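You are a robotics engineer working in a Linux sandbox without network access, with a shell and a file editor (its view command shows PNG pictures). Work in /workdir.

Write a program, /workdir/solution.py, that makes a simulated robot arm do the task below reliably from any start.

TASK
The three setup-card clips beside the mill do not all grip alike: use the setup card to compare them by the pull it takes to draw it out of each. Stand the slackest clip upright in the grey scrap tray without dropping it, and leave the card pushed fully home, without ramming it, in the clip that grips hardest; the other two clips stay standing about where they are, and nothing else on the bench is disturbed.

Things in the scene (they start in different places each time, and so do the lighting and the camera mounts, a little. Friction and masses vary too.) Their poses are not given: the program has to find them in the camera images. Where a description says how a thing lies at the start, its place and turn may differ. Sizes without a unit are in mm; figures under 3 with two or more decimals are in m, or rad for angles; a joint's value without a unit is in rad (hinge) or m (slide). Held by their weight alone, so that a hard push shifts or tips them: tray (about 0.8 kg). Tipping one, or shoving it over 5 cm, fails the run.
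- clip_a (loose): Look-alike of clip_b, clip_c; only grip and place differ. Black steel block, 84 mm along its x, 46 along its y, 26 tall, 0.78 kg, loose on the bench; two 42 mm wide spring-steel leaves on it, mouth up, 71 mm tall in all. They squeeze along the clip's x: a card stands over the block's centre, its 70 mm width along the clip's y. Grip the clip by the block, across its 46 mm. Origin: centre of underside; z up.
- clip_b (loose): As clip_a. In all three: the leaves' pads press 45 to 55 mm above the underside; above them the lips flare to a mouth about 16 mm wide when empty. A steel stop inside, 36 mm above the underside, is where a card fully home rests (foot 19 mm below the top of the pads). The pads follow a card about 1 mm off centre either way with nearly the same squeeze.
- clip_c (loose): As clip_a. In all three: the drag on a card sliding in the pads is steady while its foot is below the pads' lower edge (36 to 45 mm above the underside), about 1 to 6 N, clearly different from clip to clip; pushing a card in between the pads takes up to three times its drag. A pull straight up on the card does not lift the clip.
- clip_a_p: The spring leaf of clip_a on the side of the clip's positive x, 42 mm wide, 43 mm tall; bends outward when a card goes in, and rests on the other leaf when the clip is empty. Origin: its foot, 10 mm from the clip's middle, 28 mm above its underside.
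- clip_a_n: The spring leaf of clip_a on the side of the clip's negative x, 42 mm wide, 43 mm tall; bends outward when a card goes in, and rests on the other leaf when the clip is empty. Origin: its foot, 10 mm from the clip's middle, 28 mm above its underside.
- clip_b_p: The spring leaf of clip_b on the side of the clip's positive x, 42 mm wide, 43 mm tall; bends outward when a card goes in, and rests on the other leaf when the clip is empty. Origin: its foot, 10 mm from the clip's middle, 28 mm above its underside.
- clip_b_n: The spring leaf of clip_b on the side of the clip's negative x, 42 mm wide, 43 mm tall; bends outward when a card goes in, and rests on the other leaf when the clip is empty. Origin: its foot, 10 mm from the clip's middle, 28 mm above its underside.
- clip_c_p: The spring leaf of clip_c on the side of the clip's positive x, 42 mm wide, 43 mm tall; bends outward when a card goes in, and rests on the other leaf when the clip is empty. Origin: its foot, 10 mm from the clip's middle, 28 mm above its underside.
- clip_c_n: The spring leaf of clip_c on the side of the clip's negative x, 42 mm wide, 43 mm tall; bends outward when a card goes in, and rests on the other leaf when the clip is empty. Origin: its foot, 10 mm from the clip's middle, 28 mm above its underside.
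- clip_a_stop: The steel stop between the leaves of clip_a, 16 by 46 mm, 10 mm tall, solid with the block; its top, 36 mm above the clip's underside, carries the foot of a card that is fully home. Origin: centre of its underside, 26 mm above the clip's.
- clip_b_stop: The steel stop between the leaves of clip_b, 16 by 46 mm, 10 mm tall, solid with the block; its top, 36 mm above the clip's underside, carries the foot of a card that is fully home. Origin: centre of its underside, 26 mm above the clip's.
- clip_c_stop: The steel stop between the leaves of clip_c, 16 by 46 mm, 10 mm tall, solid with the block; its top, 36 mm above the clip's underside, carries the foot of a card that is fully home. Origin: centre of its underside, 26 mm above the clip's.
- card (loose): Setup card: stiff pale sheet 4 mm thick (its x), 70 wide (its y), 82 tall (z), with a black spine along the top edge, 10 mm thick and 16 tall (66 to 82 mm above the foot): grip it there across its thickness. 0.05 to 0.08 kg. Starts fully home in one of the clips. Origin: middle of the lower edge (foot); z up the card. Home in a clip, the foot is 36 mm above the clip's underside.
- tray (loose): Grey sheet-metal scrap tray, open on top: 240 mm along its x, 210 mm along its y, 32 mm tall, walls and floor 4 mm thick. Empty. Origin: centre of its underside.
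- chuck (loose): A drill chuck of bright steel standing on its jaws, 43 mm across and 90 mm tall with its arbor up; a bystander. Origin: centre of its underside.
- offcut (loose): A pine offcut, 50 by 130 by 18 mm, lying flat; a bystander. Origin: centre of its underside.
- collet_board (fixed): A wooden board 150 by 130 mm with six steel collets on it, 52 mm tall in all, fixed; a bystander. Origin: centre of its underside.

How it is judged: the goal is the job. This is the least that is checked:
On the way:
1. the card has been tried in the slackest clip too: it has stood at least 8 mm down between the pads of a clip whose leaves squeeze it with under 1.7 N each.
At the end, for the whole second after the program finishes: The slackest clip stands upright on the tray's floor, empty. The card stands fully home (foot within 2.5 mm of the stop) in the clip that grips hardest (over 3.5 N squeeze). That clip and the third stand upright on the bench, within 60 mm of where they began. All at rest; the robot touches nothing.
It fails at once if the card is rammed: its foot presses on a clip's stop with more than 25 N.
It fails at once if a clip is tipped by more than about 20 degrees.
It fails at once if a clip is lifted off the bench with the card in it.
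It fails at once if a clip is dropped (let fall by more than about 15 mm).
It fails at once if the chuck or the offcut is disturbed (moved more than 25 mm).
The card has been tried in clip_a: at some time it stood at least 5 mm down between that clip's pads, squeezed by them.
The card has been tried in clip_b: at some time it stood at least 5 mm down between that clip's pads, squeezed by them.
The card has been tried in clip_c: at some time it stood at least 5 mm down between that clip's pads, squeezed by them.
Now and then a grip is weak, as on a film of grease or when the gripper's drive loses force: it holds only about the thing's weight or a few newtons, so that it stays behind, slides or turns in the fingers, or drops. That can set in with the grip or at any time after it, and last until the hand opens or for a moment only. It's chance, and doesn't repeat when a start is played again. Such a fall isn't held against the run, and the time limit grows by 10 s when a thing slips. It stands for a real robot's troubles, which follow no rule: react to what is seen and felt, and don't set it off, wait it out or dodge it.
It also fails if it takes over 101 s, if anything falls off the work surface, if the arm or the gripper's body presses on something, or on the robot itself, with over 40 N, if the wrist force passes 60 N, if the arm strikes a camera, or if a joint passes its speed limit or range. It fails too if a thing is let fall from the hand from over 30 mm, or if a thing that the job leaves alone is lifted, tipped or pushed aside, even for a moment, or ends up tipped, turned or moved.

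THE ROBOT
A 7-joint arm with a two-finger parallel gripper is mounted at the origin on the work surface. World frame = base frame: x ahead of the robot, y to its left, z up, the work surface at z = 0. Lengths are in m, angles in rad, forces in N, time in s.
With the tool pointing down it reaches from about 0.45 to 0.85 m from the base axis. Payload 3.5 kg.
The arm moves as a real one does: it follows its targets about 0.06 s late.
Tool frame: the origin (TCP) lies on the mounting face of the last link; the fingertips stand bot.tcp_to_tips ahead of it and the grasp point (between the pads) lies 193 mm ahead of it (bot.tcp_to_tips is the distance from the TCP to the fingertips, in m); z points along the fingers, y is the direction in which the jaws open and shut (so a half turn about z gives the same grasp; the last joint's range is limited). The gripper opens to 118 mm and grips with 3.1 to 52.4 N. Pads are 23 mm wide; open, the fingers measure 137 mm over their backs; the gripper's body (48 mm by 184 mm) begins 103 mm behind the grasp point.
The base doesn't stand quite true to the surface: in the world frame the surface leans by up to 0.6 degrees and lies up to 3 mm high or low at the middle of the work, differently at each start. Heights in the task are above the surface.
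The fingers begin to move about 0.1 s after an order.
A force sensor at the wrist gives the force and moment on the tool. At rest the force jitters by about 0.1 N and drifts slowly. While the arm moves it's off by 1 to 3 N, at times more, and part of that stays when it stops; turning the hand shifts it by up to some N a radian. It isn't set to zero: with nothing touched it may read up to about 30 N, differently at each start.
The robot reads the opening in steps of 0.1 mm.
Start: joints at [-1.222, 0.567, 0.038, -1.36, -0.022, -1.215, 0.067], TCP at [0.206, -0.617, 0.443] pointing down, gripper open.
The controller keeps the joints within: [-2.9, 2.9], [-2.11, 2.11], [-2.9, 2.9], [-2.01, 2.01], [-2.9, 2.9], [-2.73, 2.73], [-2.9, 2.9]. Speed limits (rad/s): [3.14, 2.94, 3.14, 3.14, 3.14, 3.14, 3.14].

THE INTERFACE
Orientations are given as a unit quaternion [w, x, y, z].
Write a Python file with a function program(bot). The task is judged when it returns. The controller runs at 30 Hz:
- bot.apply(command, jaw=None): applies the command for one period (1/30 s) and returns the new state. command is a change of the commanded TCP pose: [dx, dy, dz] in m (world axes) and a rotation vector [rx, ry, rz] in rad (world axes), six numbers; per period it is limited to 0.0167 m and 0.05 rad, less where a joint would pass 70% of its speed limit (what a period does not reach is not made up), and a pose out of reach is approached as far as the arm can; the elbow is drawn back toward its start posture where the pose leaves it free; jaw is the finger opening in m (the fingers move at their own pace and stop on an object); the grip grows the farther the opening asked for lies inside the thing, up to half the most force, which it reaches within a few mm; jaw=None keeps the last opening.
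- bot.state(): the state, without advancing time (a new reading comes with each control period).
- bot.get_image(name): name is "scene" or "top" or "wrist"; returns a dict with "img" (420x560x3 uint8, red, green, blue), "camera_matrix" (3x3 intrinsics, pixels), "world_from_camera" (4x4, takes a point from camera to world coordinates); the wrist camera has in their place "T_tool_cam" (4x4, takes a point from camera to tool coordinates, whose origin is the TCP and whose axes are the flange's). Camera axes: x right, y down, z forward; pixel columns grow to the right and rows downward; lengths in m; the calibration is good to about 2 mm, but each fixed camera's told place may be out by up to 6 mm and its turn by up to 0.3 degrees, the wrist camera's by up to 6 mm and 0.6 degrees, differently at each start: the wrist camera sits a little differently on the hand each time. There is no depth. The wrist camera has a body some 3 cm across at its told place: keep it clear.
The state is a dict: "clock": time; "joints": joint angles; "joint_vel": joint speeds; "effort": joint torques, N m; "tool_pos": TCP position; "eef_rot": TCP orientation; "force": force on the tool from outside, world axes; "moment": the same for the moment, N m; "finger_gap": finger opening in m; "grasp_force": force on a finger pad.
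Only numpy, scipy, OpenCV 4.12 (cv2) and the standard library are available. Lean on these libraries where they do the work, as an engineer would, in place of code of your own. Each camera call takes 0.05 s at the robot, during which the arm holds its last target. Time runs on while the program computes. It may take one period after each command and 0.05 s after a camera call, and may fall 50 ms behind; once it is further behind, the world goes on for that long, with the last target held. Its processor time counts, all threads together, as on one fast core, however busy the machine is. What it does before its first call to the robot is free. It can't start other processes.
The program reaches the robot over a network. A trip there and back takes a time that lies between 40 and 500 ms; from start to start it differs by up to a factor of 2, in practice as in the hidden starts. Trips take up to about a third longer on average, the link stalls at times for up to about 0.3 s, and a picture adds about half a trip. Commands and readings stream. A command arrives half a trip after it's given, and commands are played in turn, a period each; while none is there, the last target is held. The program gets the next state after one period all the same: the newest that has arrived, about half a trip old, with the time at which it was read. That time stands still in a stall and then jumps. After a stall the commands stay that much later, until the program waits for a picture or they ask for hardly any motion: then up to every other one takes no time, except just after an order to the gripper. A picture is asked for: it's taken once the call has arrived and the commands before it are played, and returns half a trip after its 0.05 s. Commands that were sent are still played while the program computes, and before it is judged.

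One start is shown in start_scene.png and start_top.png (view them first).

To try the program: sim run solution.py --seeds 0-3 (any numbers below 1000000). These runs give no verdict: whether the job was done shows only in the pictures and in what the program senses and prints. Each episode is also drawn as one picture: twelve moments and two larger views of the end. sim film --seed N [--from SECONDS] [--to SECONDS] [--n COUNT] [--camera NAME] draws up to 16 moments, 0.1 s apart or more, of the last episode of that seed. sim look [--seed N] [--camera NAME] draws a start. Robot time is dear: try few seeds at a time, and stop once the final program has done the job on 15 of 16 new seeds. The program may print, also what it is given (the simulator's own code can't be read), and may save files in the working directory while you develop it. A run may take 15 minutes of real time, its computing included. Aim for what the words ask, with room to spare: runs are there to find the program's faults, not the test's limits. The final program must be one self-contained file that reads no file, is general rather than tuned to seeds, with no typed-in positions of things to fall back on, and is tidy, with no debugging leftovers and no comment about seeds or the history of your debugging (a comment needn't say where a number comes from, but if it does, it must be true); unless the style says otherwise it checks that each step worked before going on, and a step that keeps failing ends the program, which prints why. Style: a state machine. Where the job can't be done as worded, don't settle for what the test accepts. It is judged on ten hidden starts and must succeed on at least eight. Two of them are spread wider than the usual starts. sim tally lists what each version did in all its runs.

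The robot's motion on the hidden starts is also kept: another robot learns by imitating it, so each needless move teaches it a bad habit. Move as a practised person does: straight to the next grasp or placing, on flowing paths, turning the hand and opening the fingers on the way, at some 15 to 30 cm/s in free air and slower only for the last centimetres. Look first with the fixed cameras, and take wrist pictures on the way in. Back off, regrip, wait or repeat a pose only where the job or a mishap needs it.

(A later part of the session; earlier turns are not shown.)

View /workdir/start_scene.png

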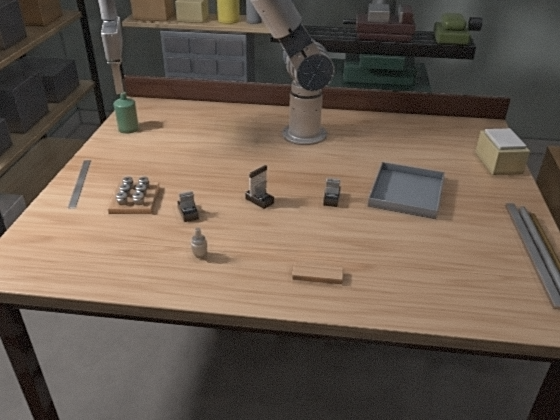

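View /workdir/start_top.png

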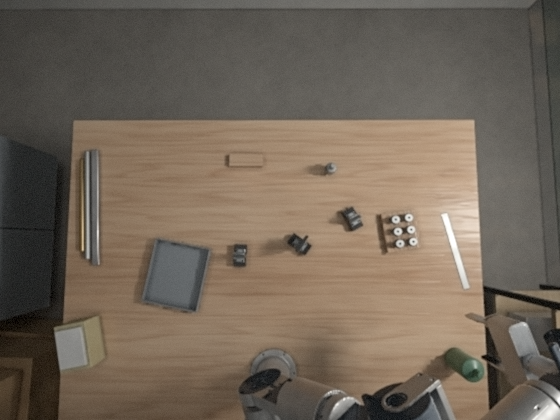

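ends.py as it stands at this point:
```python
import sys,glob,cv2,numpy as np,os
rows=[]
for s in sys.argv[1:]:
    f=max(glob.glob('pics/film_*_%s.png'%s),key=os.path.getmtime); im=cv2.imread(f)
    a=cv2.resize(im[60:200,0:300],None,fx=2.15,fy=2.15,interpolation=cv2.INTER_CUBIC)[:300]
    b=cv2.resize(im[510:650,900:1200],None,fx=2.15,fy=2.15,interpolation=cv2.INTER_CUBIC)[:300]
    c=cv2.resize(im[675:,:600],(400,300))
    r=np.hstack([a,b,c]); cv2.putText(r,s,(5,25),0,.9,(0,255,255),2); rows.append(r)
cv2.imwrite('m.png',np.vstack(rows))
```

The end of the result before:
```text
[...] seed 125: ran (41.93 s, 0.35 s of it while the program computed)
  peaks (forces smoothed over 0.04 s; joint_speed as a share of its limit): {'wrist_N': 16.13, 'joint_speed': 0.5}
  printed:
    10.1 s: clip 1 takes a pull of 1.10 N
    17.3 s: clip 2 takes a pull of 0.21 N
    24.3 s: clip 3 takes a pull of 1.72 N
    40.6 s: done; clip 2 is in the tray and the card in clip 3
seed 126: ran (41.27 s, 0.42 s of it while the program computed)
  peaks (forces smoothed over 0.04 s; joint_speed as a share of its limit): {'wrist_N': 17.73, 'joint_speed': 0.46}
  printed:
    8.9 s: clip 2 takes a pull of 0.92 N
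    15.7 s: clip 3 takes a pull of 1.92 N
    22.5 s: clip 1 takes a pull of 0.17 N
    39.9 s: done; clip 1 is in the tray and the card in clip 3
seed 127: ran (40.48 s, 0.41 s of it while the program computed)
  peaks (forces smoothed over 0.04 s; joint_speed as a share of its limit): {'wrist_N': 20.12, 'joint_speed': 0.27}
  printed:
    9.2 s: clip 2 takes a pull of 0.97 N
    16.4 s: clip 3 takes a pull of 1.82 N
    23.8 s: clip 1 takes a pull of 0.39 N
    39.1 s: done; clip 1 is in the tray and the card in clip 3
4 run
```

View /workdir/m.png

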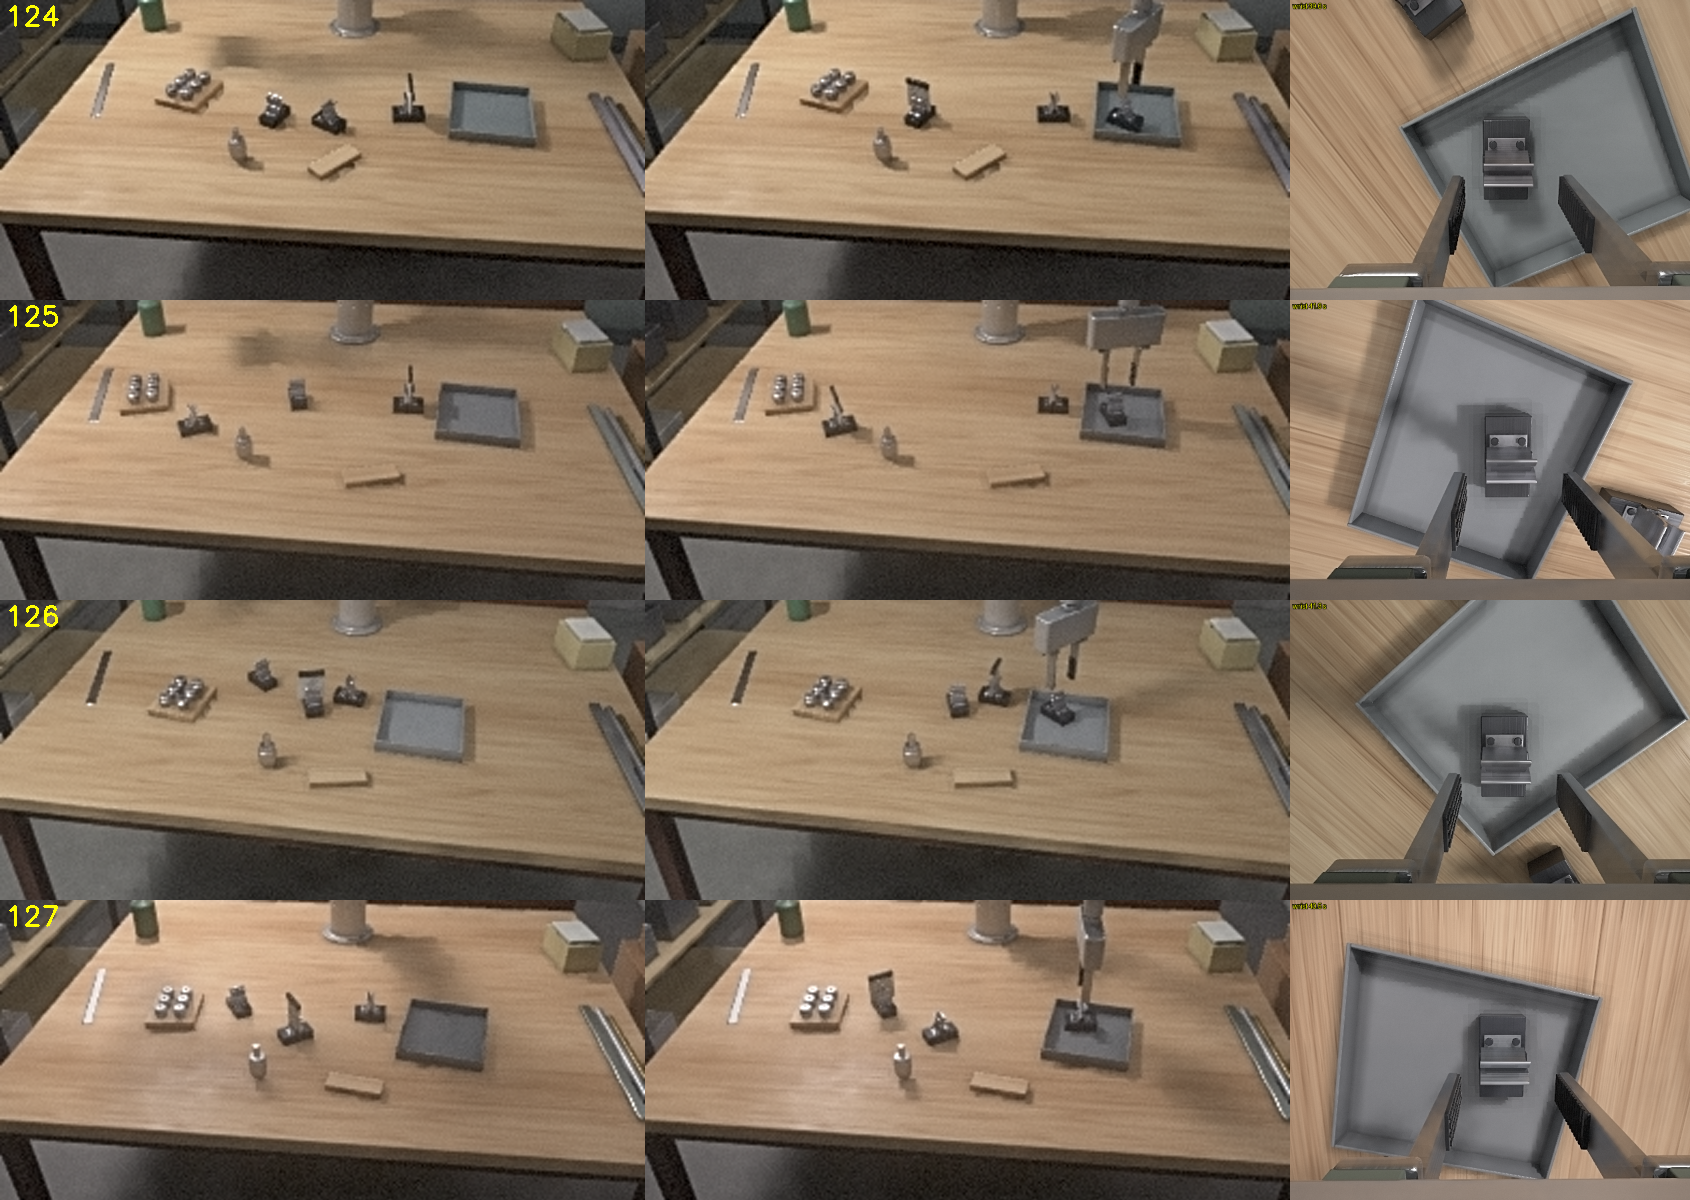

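```bash
cd /workdir && sim run solution.py --seeds 128-131 | grep -v drawn; python3 ends.py 128 129 130 131; sim film --seed 125 --from 26 --to 31.5 --n 12 --camera wrist; cp $(ls -t pics/*125* | head -1) a.png
```

View /workdir/m.png

View /workdir/a.png

```text
seed 128: ran (37.31 s, 0.42 s of it while the program computed)
  peaks (forces smoothed over 0.04 s; joint_speed as a share of its limit): {'wrist_N': 18.04, 'joint_speed': 0.32}
  printed:
    9.2 s: clip 1 takes a pull of 0.91 N
    15.6 s: clip 2 takes a pull of 0.55 N
    22.3 s: clip 3 takes a pull of 1.74 N
    36.0 s: done; clip 2 is in the tray and the card in clip 3
seed 129: ran (38.27 s, 0.29 s of it while the program computed)
  peaks (forces smoothed over 0.04 s; joint_speed as a share of its limit): {'wrist_N': 22.91, 'joint_speed': 0.5}
  printed:
    9.4 s: clip 1 takes a pull of 0.96 N
    16.3 s: clip 3 takes a pull of 0.18 N
    23.2 s: clip 2 takes a pull of 1.73 N
    36.9 s: done; clip 3 is in the tray and the card in clip 2
seed 130: ran (42.26 s, 0.32 s of it while the program computed)
  peaks (forces smoothed over 0.04 s; joint_speed as a share of its limit): {'wrist_N': 14.72, 'joint_speed': 0.32}
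  printed:
    9.3 s: clip 3 takes a pull of 0.84 N
    15.6 s: clip 2 takes a pull of 1.68 N
    22.6 s: clip 1 takes a pull of 0.29 N
    40.9 s: done; clip 1 is in the tray and the card in clip 2
seed 131: ran (42.65 s, 0.39 s of it while the program computed)
  peaks (forces smoothed over 0.04 s; joint_speed as a share of its limit): {'wrist_N': 10.15, 'joint_speed': 0.52}
  printed:
    6.9 s: the grip on the card gave way
    14.0 s: clip 1 takes a pull of 0.81 N
    20.4 s: clip 2 takes a pull of 0.27 N
    27.8 s: clip 3 takes a pull of 1.75 N
    41.3 s: done; clip 2 is in the tray and the card in clip 3
4 run
picture: /workdir/pics/part_6_125.png
```

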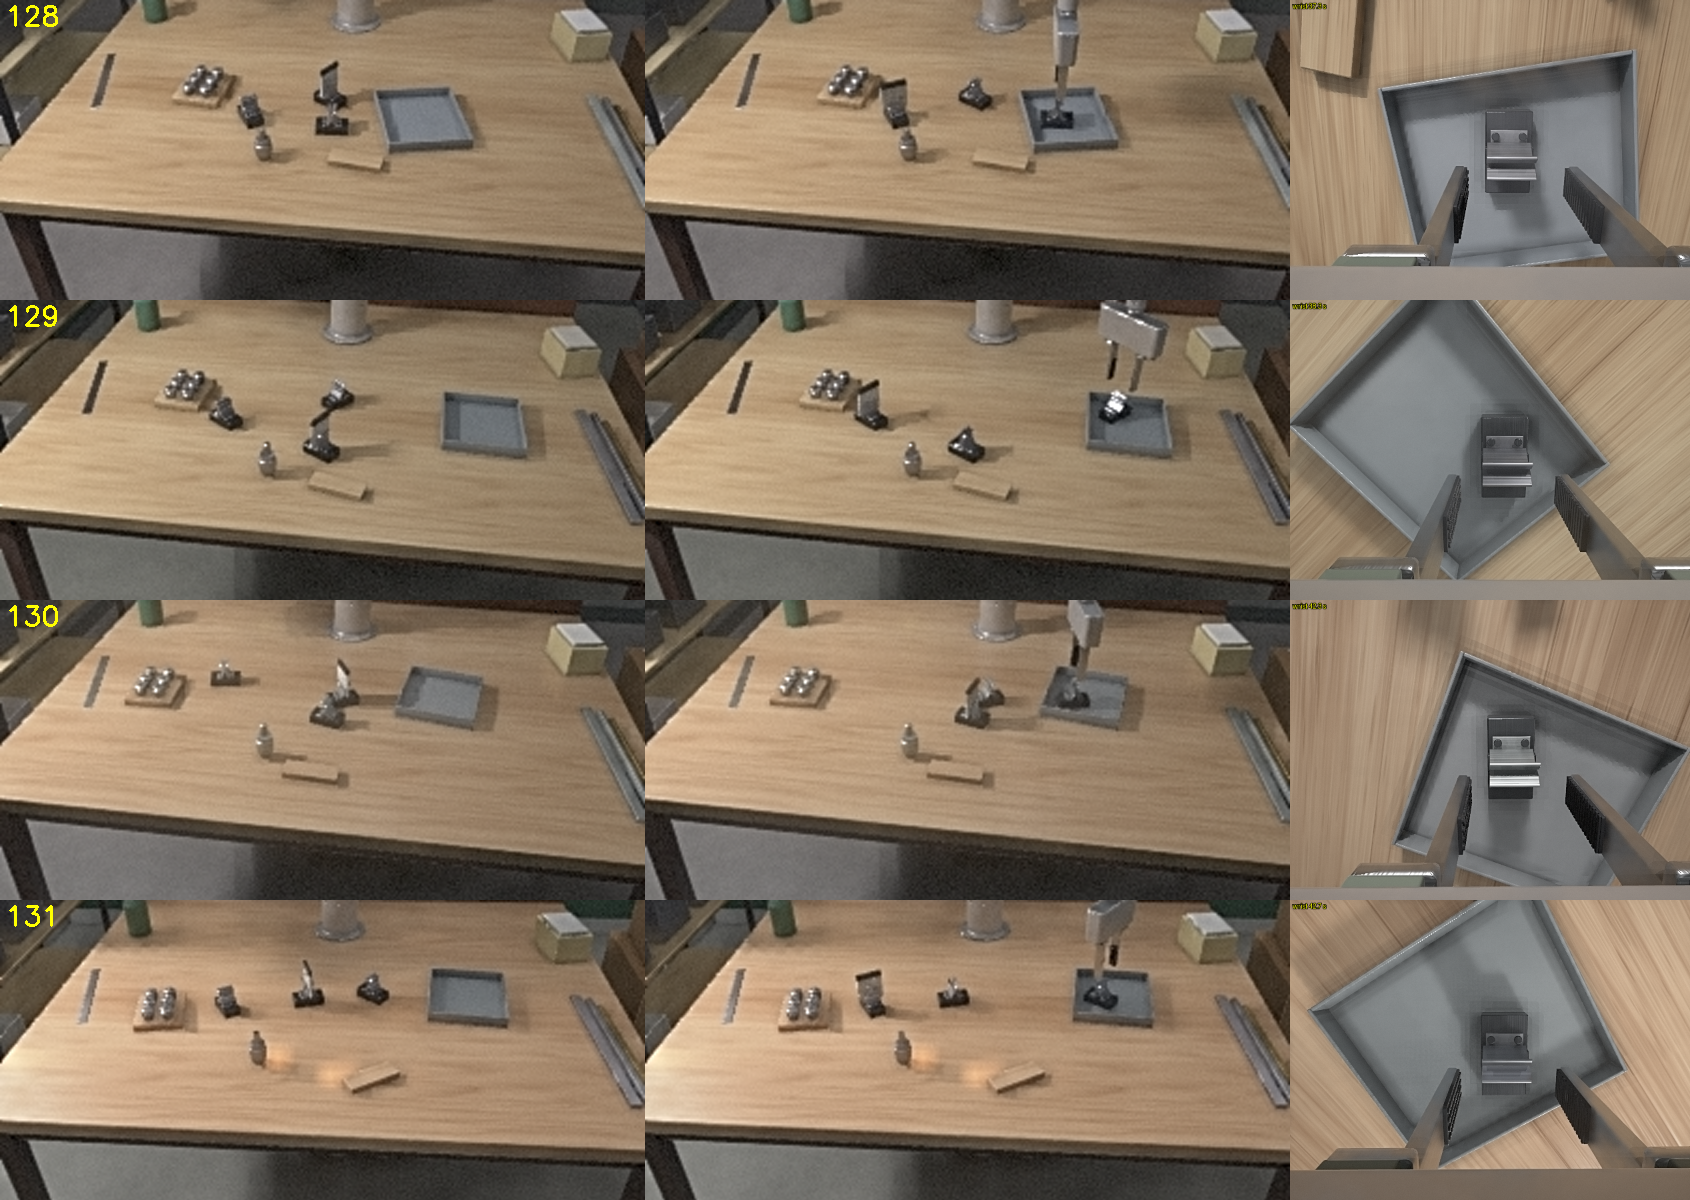

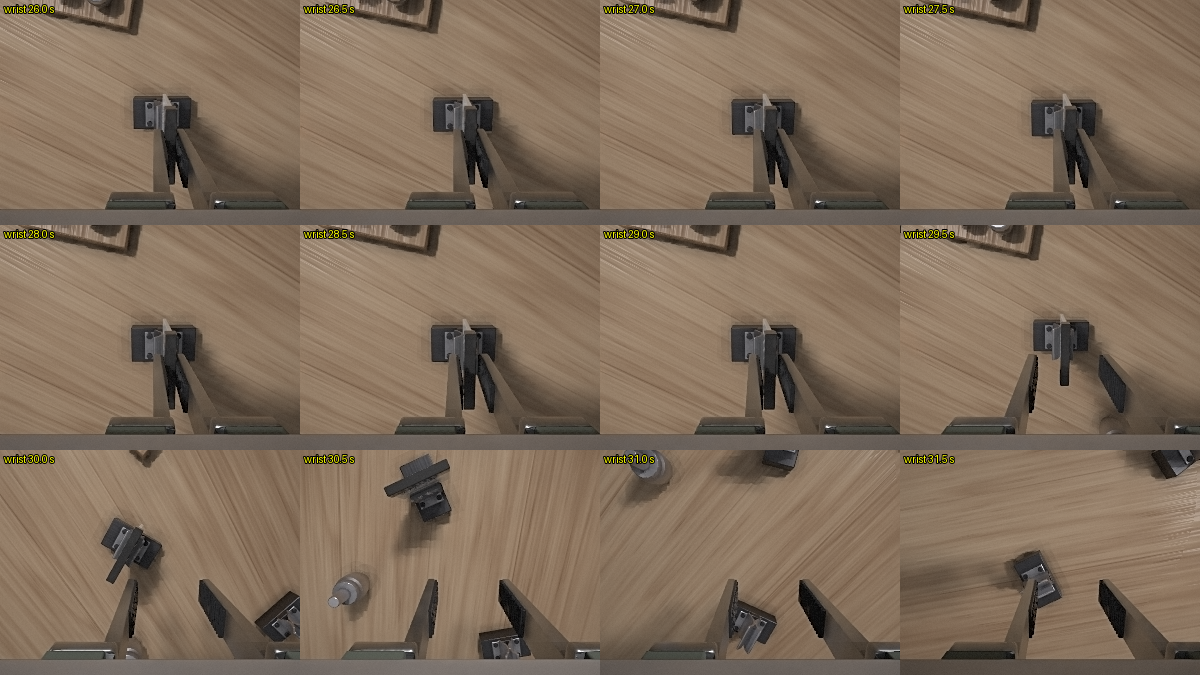

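```bash
cd /workdir && sim run solution.py --seeds 132-135 | grep -v drawn; python3 ends.py 132 133 134 135
```

View /workdir/m.png

```text
seed 132: ran (39.29 s, 0.41 s of it while the program computed)
  peaks (forces smoothed over 0.04 s; joint_speed as a share of its limit): {'wrist_N': 15.11, 'joint_speed': 0.29}
  printed:
    8.8 s: clip 1 takes a pull of 0.88 N
    15.6 s: clip 3 takes a pull of 1.88 N
    22.6 s: clip 2 takes a pull of 0.44 N
    38.0 s: done; clip 2 is in the tray and the card in clip 3
seed 133: ran (48.15 s, 0.41 s of it while the program computed)
  peaks (forces smoothed over 0.04 s; joint_speed as a share of its limit): {'wrist_N': 15.27, 'joint_speed': 0.45}
  printed:
    9.3 s: clip 1 takes a pull of 0.99 N
    11.3 s: the card slid in the fingers
    19.1 s: clip 2 takes a pull of 0.38 N
    25.6 s: clip 1 takes a pull of 0.82 N
    32.5 s: clip 3 takes a pull of 1.87 N
    46.8 s: done; clip 2 is in the tray and the card in clip 3
seed 134: ran (40.48 s, 0.37 s of it while the program computed)
  peaks (forces smoothed over 0.04 s; joint_speed as a share of its limit): {'wrist_N': 16.05, 'joint_speed': 0.3}
  printed:
    9.0 s: clip 1 takes a pull of 0.86 N
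    15.7 s: clip 2 takes a pull of 1.49 N
    22.6 s: clip 3 takes a pull of 0.15 N
    39.1 s: done; clip 3 is in the tray and the card in clip 2
seed 135: ran (37.87 s, 0.35 s of it while the program computed)
  peaks (forces smoothed over 0.04 s; joint_speed as a share of its limit): {'wrist_N': 16.73, 'joint_speed': 0.34}
  printed:
    8.5 s: clip 2 takes a pull of 0.76 N
    15.2 s: clip 3 takes a pull of 0.33 N
    22.1 s: clip 1 takes a pull of 1.63 N
    36.5 s: done; clip 3 is in the tray and the card in clip 1
4 run
```

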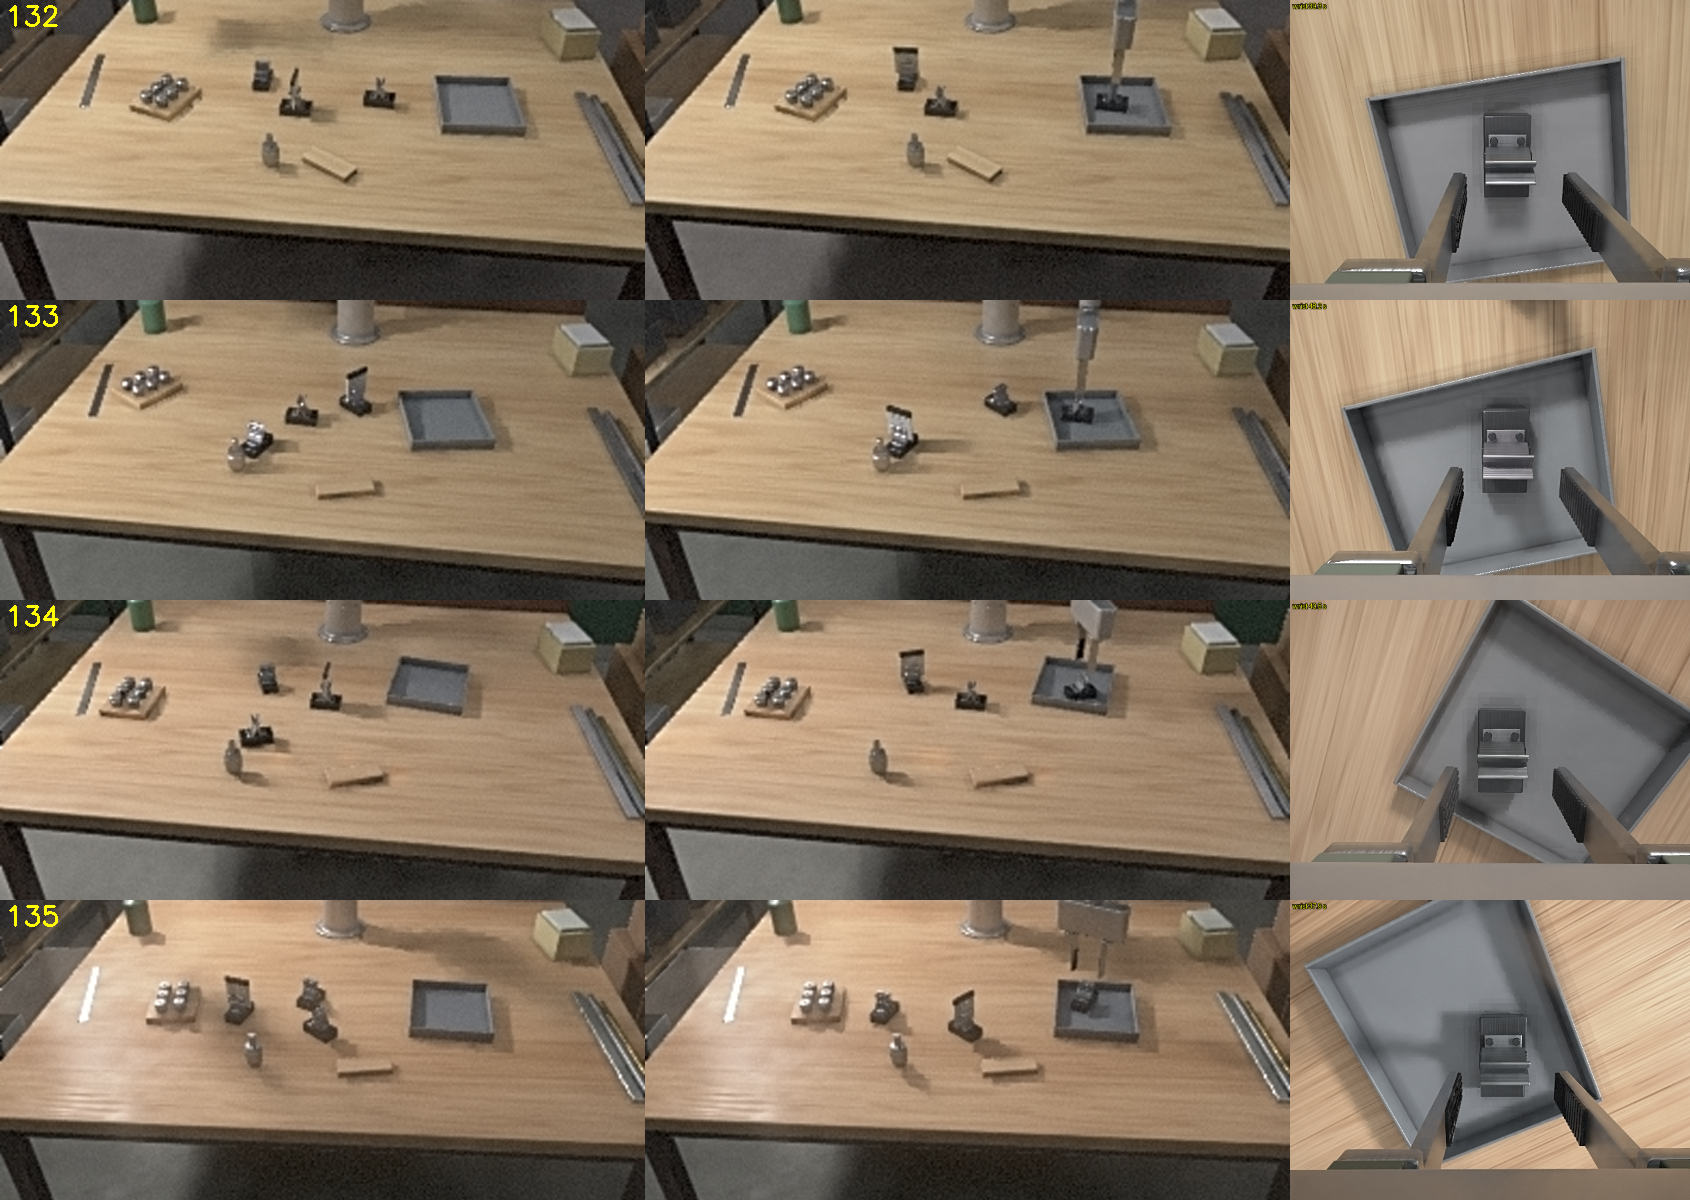

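```bash
cd /workdir && sim run solution.py --seeds 136-139 | grep -v drawn; python3 ends.py 136 137 138 139; sim tally | tail -12
```

View /workdir/m.png

```text
seed 136: ran (40.13 s, 0.41 s of it while the program computed)
  peaks (forces smoothed over 0.04 s; joint_speed as a share of its limit): {'wrist_N': 13.74, 'joint_speed': 0.42}
  printed:
    10.0 s: clip 1 takes a pull of 0.87 N
    17.0 s: clip 2 takes a pull of 0.44 N
    24.2 s: clip 3 takes a pull of 1.71 N
    38.8 s: done; clip 2 is in the tray and the card in clip 3
seed 137: ran (42.7 s, 0.47 s of it while the program computed)
  peaks (forces smoothed over 0.04 s; joint_speed as a share of its limit): {'wrist_N': 14.56, 'joint_speed': 0.28}
  printed:
    8.3 s: clip 1 takes a pull of 1.06 N
    15.2 s: clip 3 takes a pull of 0.43 N
    23.0 s: clip 2 takes a pull of 1.79 N
    41.4 s: done; clip 3 is in the tray and the card in clip 2
seed 138: ran (49.18 s, 0.58 s of it while the program computed)
  peaks (forces smoothed over 0.04 s; joint_speed as a share of its limit): {'wrist_N': 13.27, 'joint_speed': 0.47}
  printed:
    6.7 s: the grip on the card gave way
    14.8 s: clip 3 takes a pull of 0.90 N
    21.5 s: clip 2 takes a pull of 1.70 N
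    28.9 s: clip 1 takes a pull of 0.23 N
    40.1 s: the fingers missed the block
    47.8 s: done; clip 1 is in the tray and the card in clip 2
seed 139: ran (40.68 s, 0.36 s of it while the program computed)
  peaks (forces smoothed over 0.04 s; joint_speed as a share of its limit): {'wrist_N': 14.62, 'joint_speed': 0.44}
  printed:
    9.3 s: clip 1 takes a pull of 0.89 N
    16.0 s: clip 2 takes a pull of 1.67 N
    22.3 s: clip 3 takes a pull of 0.34 N
    39.3 s: done; clip 3 is in the tray and the card in clip 2
4 run
version 15, devf.py: 1 runs, on seeds 30; peak wrist force 28 N, highest fall 50 mm, largest shift of a thing to be left alone 0 mm
version 16, solution.py: 4 runs, on seeds 100-103; peak wrist force 35 N, highest fall 0 mm, largest shift of a thing to be left alone 0 mm
version 17, dev.py: 2 runs, on seeds 101,103; peak wrist force 27 N, highest fall 0 mm, largest shift of a thing to be left alone 0 mm
version 18, solution.py: 16 runs, on seeds 104-119; peak wrist force 43 N, highest fall 0 mm, largest shift of a thing to be left alone 0 mm
version 19, devshort.py: 3 runs, on seeds 107,112,115; peak wrist force 10 N, highest fall 0 mm, largest shift of a thing to be left alone 0 mm
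version 20, devshort.py: 1 runs, on seeds 119; peak wrist force 7 N, highest fall 0 mm, largest shift of a thing to be left alone 0 mm
version 21, devshort.py: 1 runs, on seeds 119; peak wrist force 3 N, highest fall 0 mm, largest shift of a thing to be left alone 0 mm
version 22, devshort.py: 1 runs, on seeds 119; peak wrist force 14 N, highest fall 0 mm, largest shift of a thing to be left alone 0 mm
version 23, solution.py: 4 runs, on seeds 120-123; peak wrist force 18 N, highest fall 1 mm, largest shift of a thing to be left alone 0 mm
version 24, devshort.py: 1 runs, on seeds 121; peak wrist force 11 N, highest fall 0 mm, largest shift of a thing to be left alone 0 mm
version 25, devshort.py: 1 runs, on seeds 121; peak wrist force 15 N, highest fall 0 mm, largest shift of a thing to be left alone 0 mm
version 26, solution.py as it stands: 16 runs, on seeds 124-139; peak wrist force 23 N, highest fall 0 mm, largest shift of a thing to be left alone 0 mm
```

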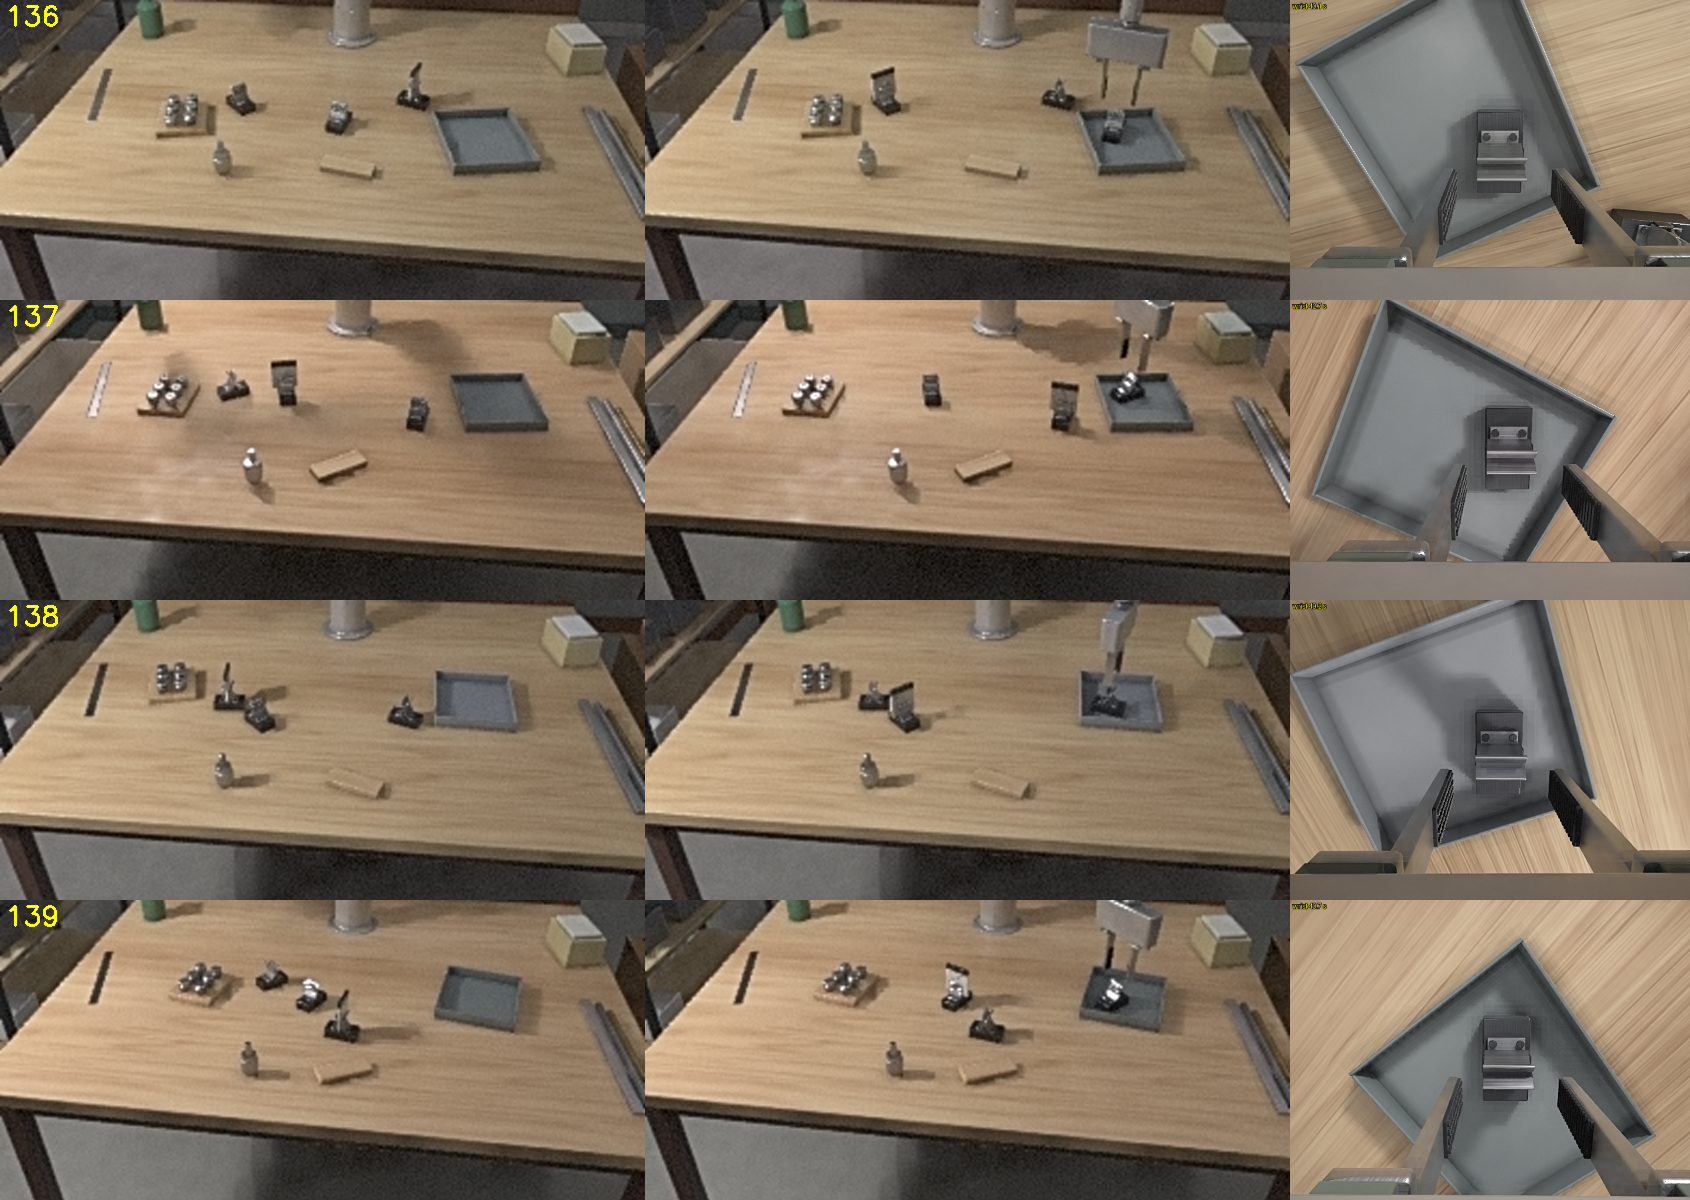

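```bash
cd /workdir && sim film --seed 138 --from 36.5 --to 44 --n 12 --camera wrist; cp $(ls -t pics/*138* | head -1) a.png; grep -n -i "seed\|open(\|pickle" solution.py; wc -l solution.py
```

View /workdir/a.png

```text
picture: /workdir/pics/part_7_138.png
1017 solution.py
```

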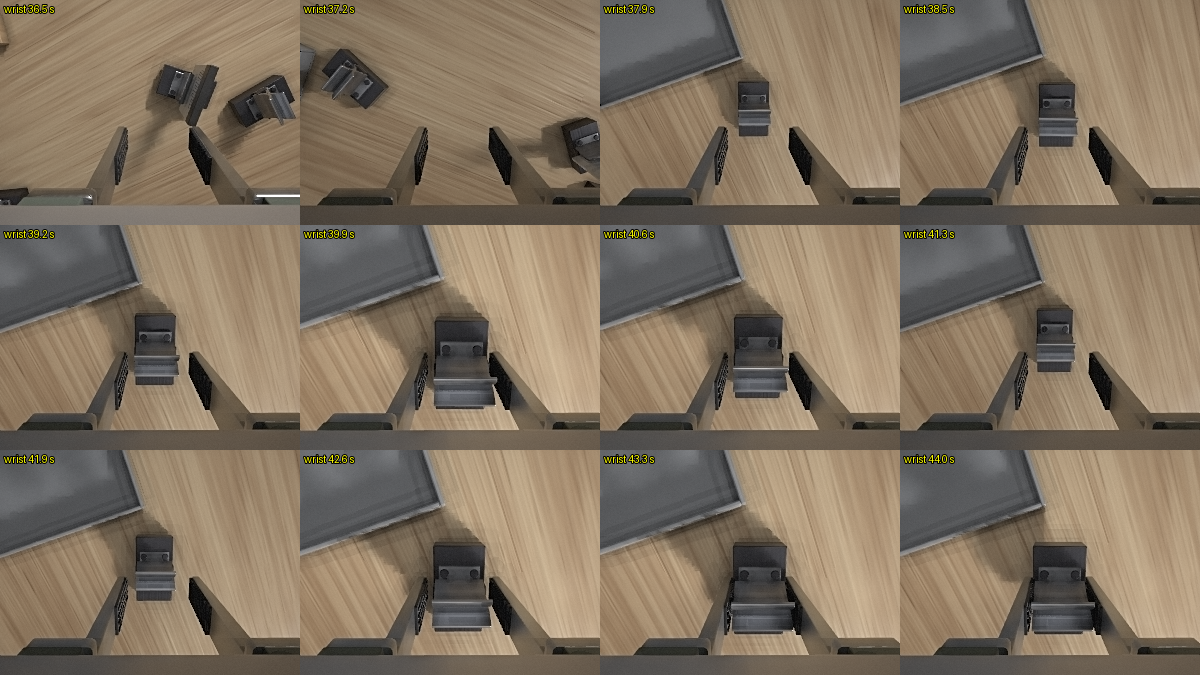

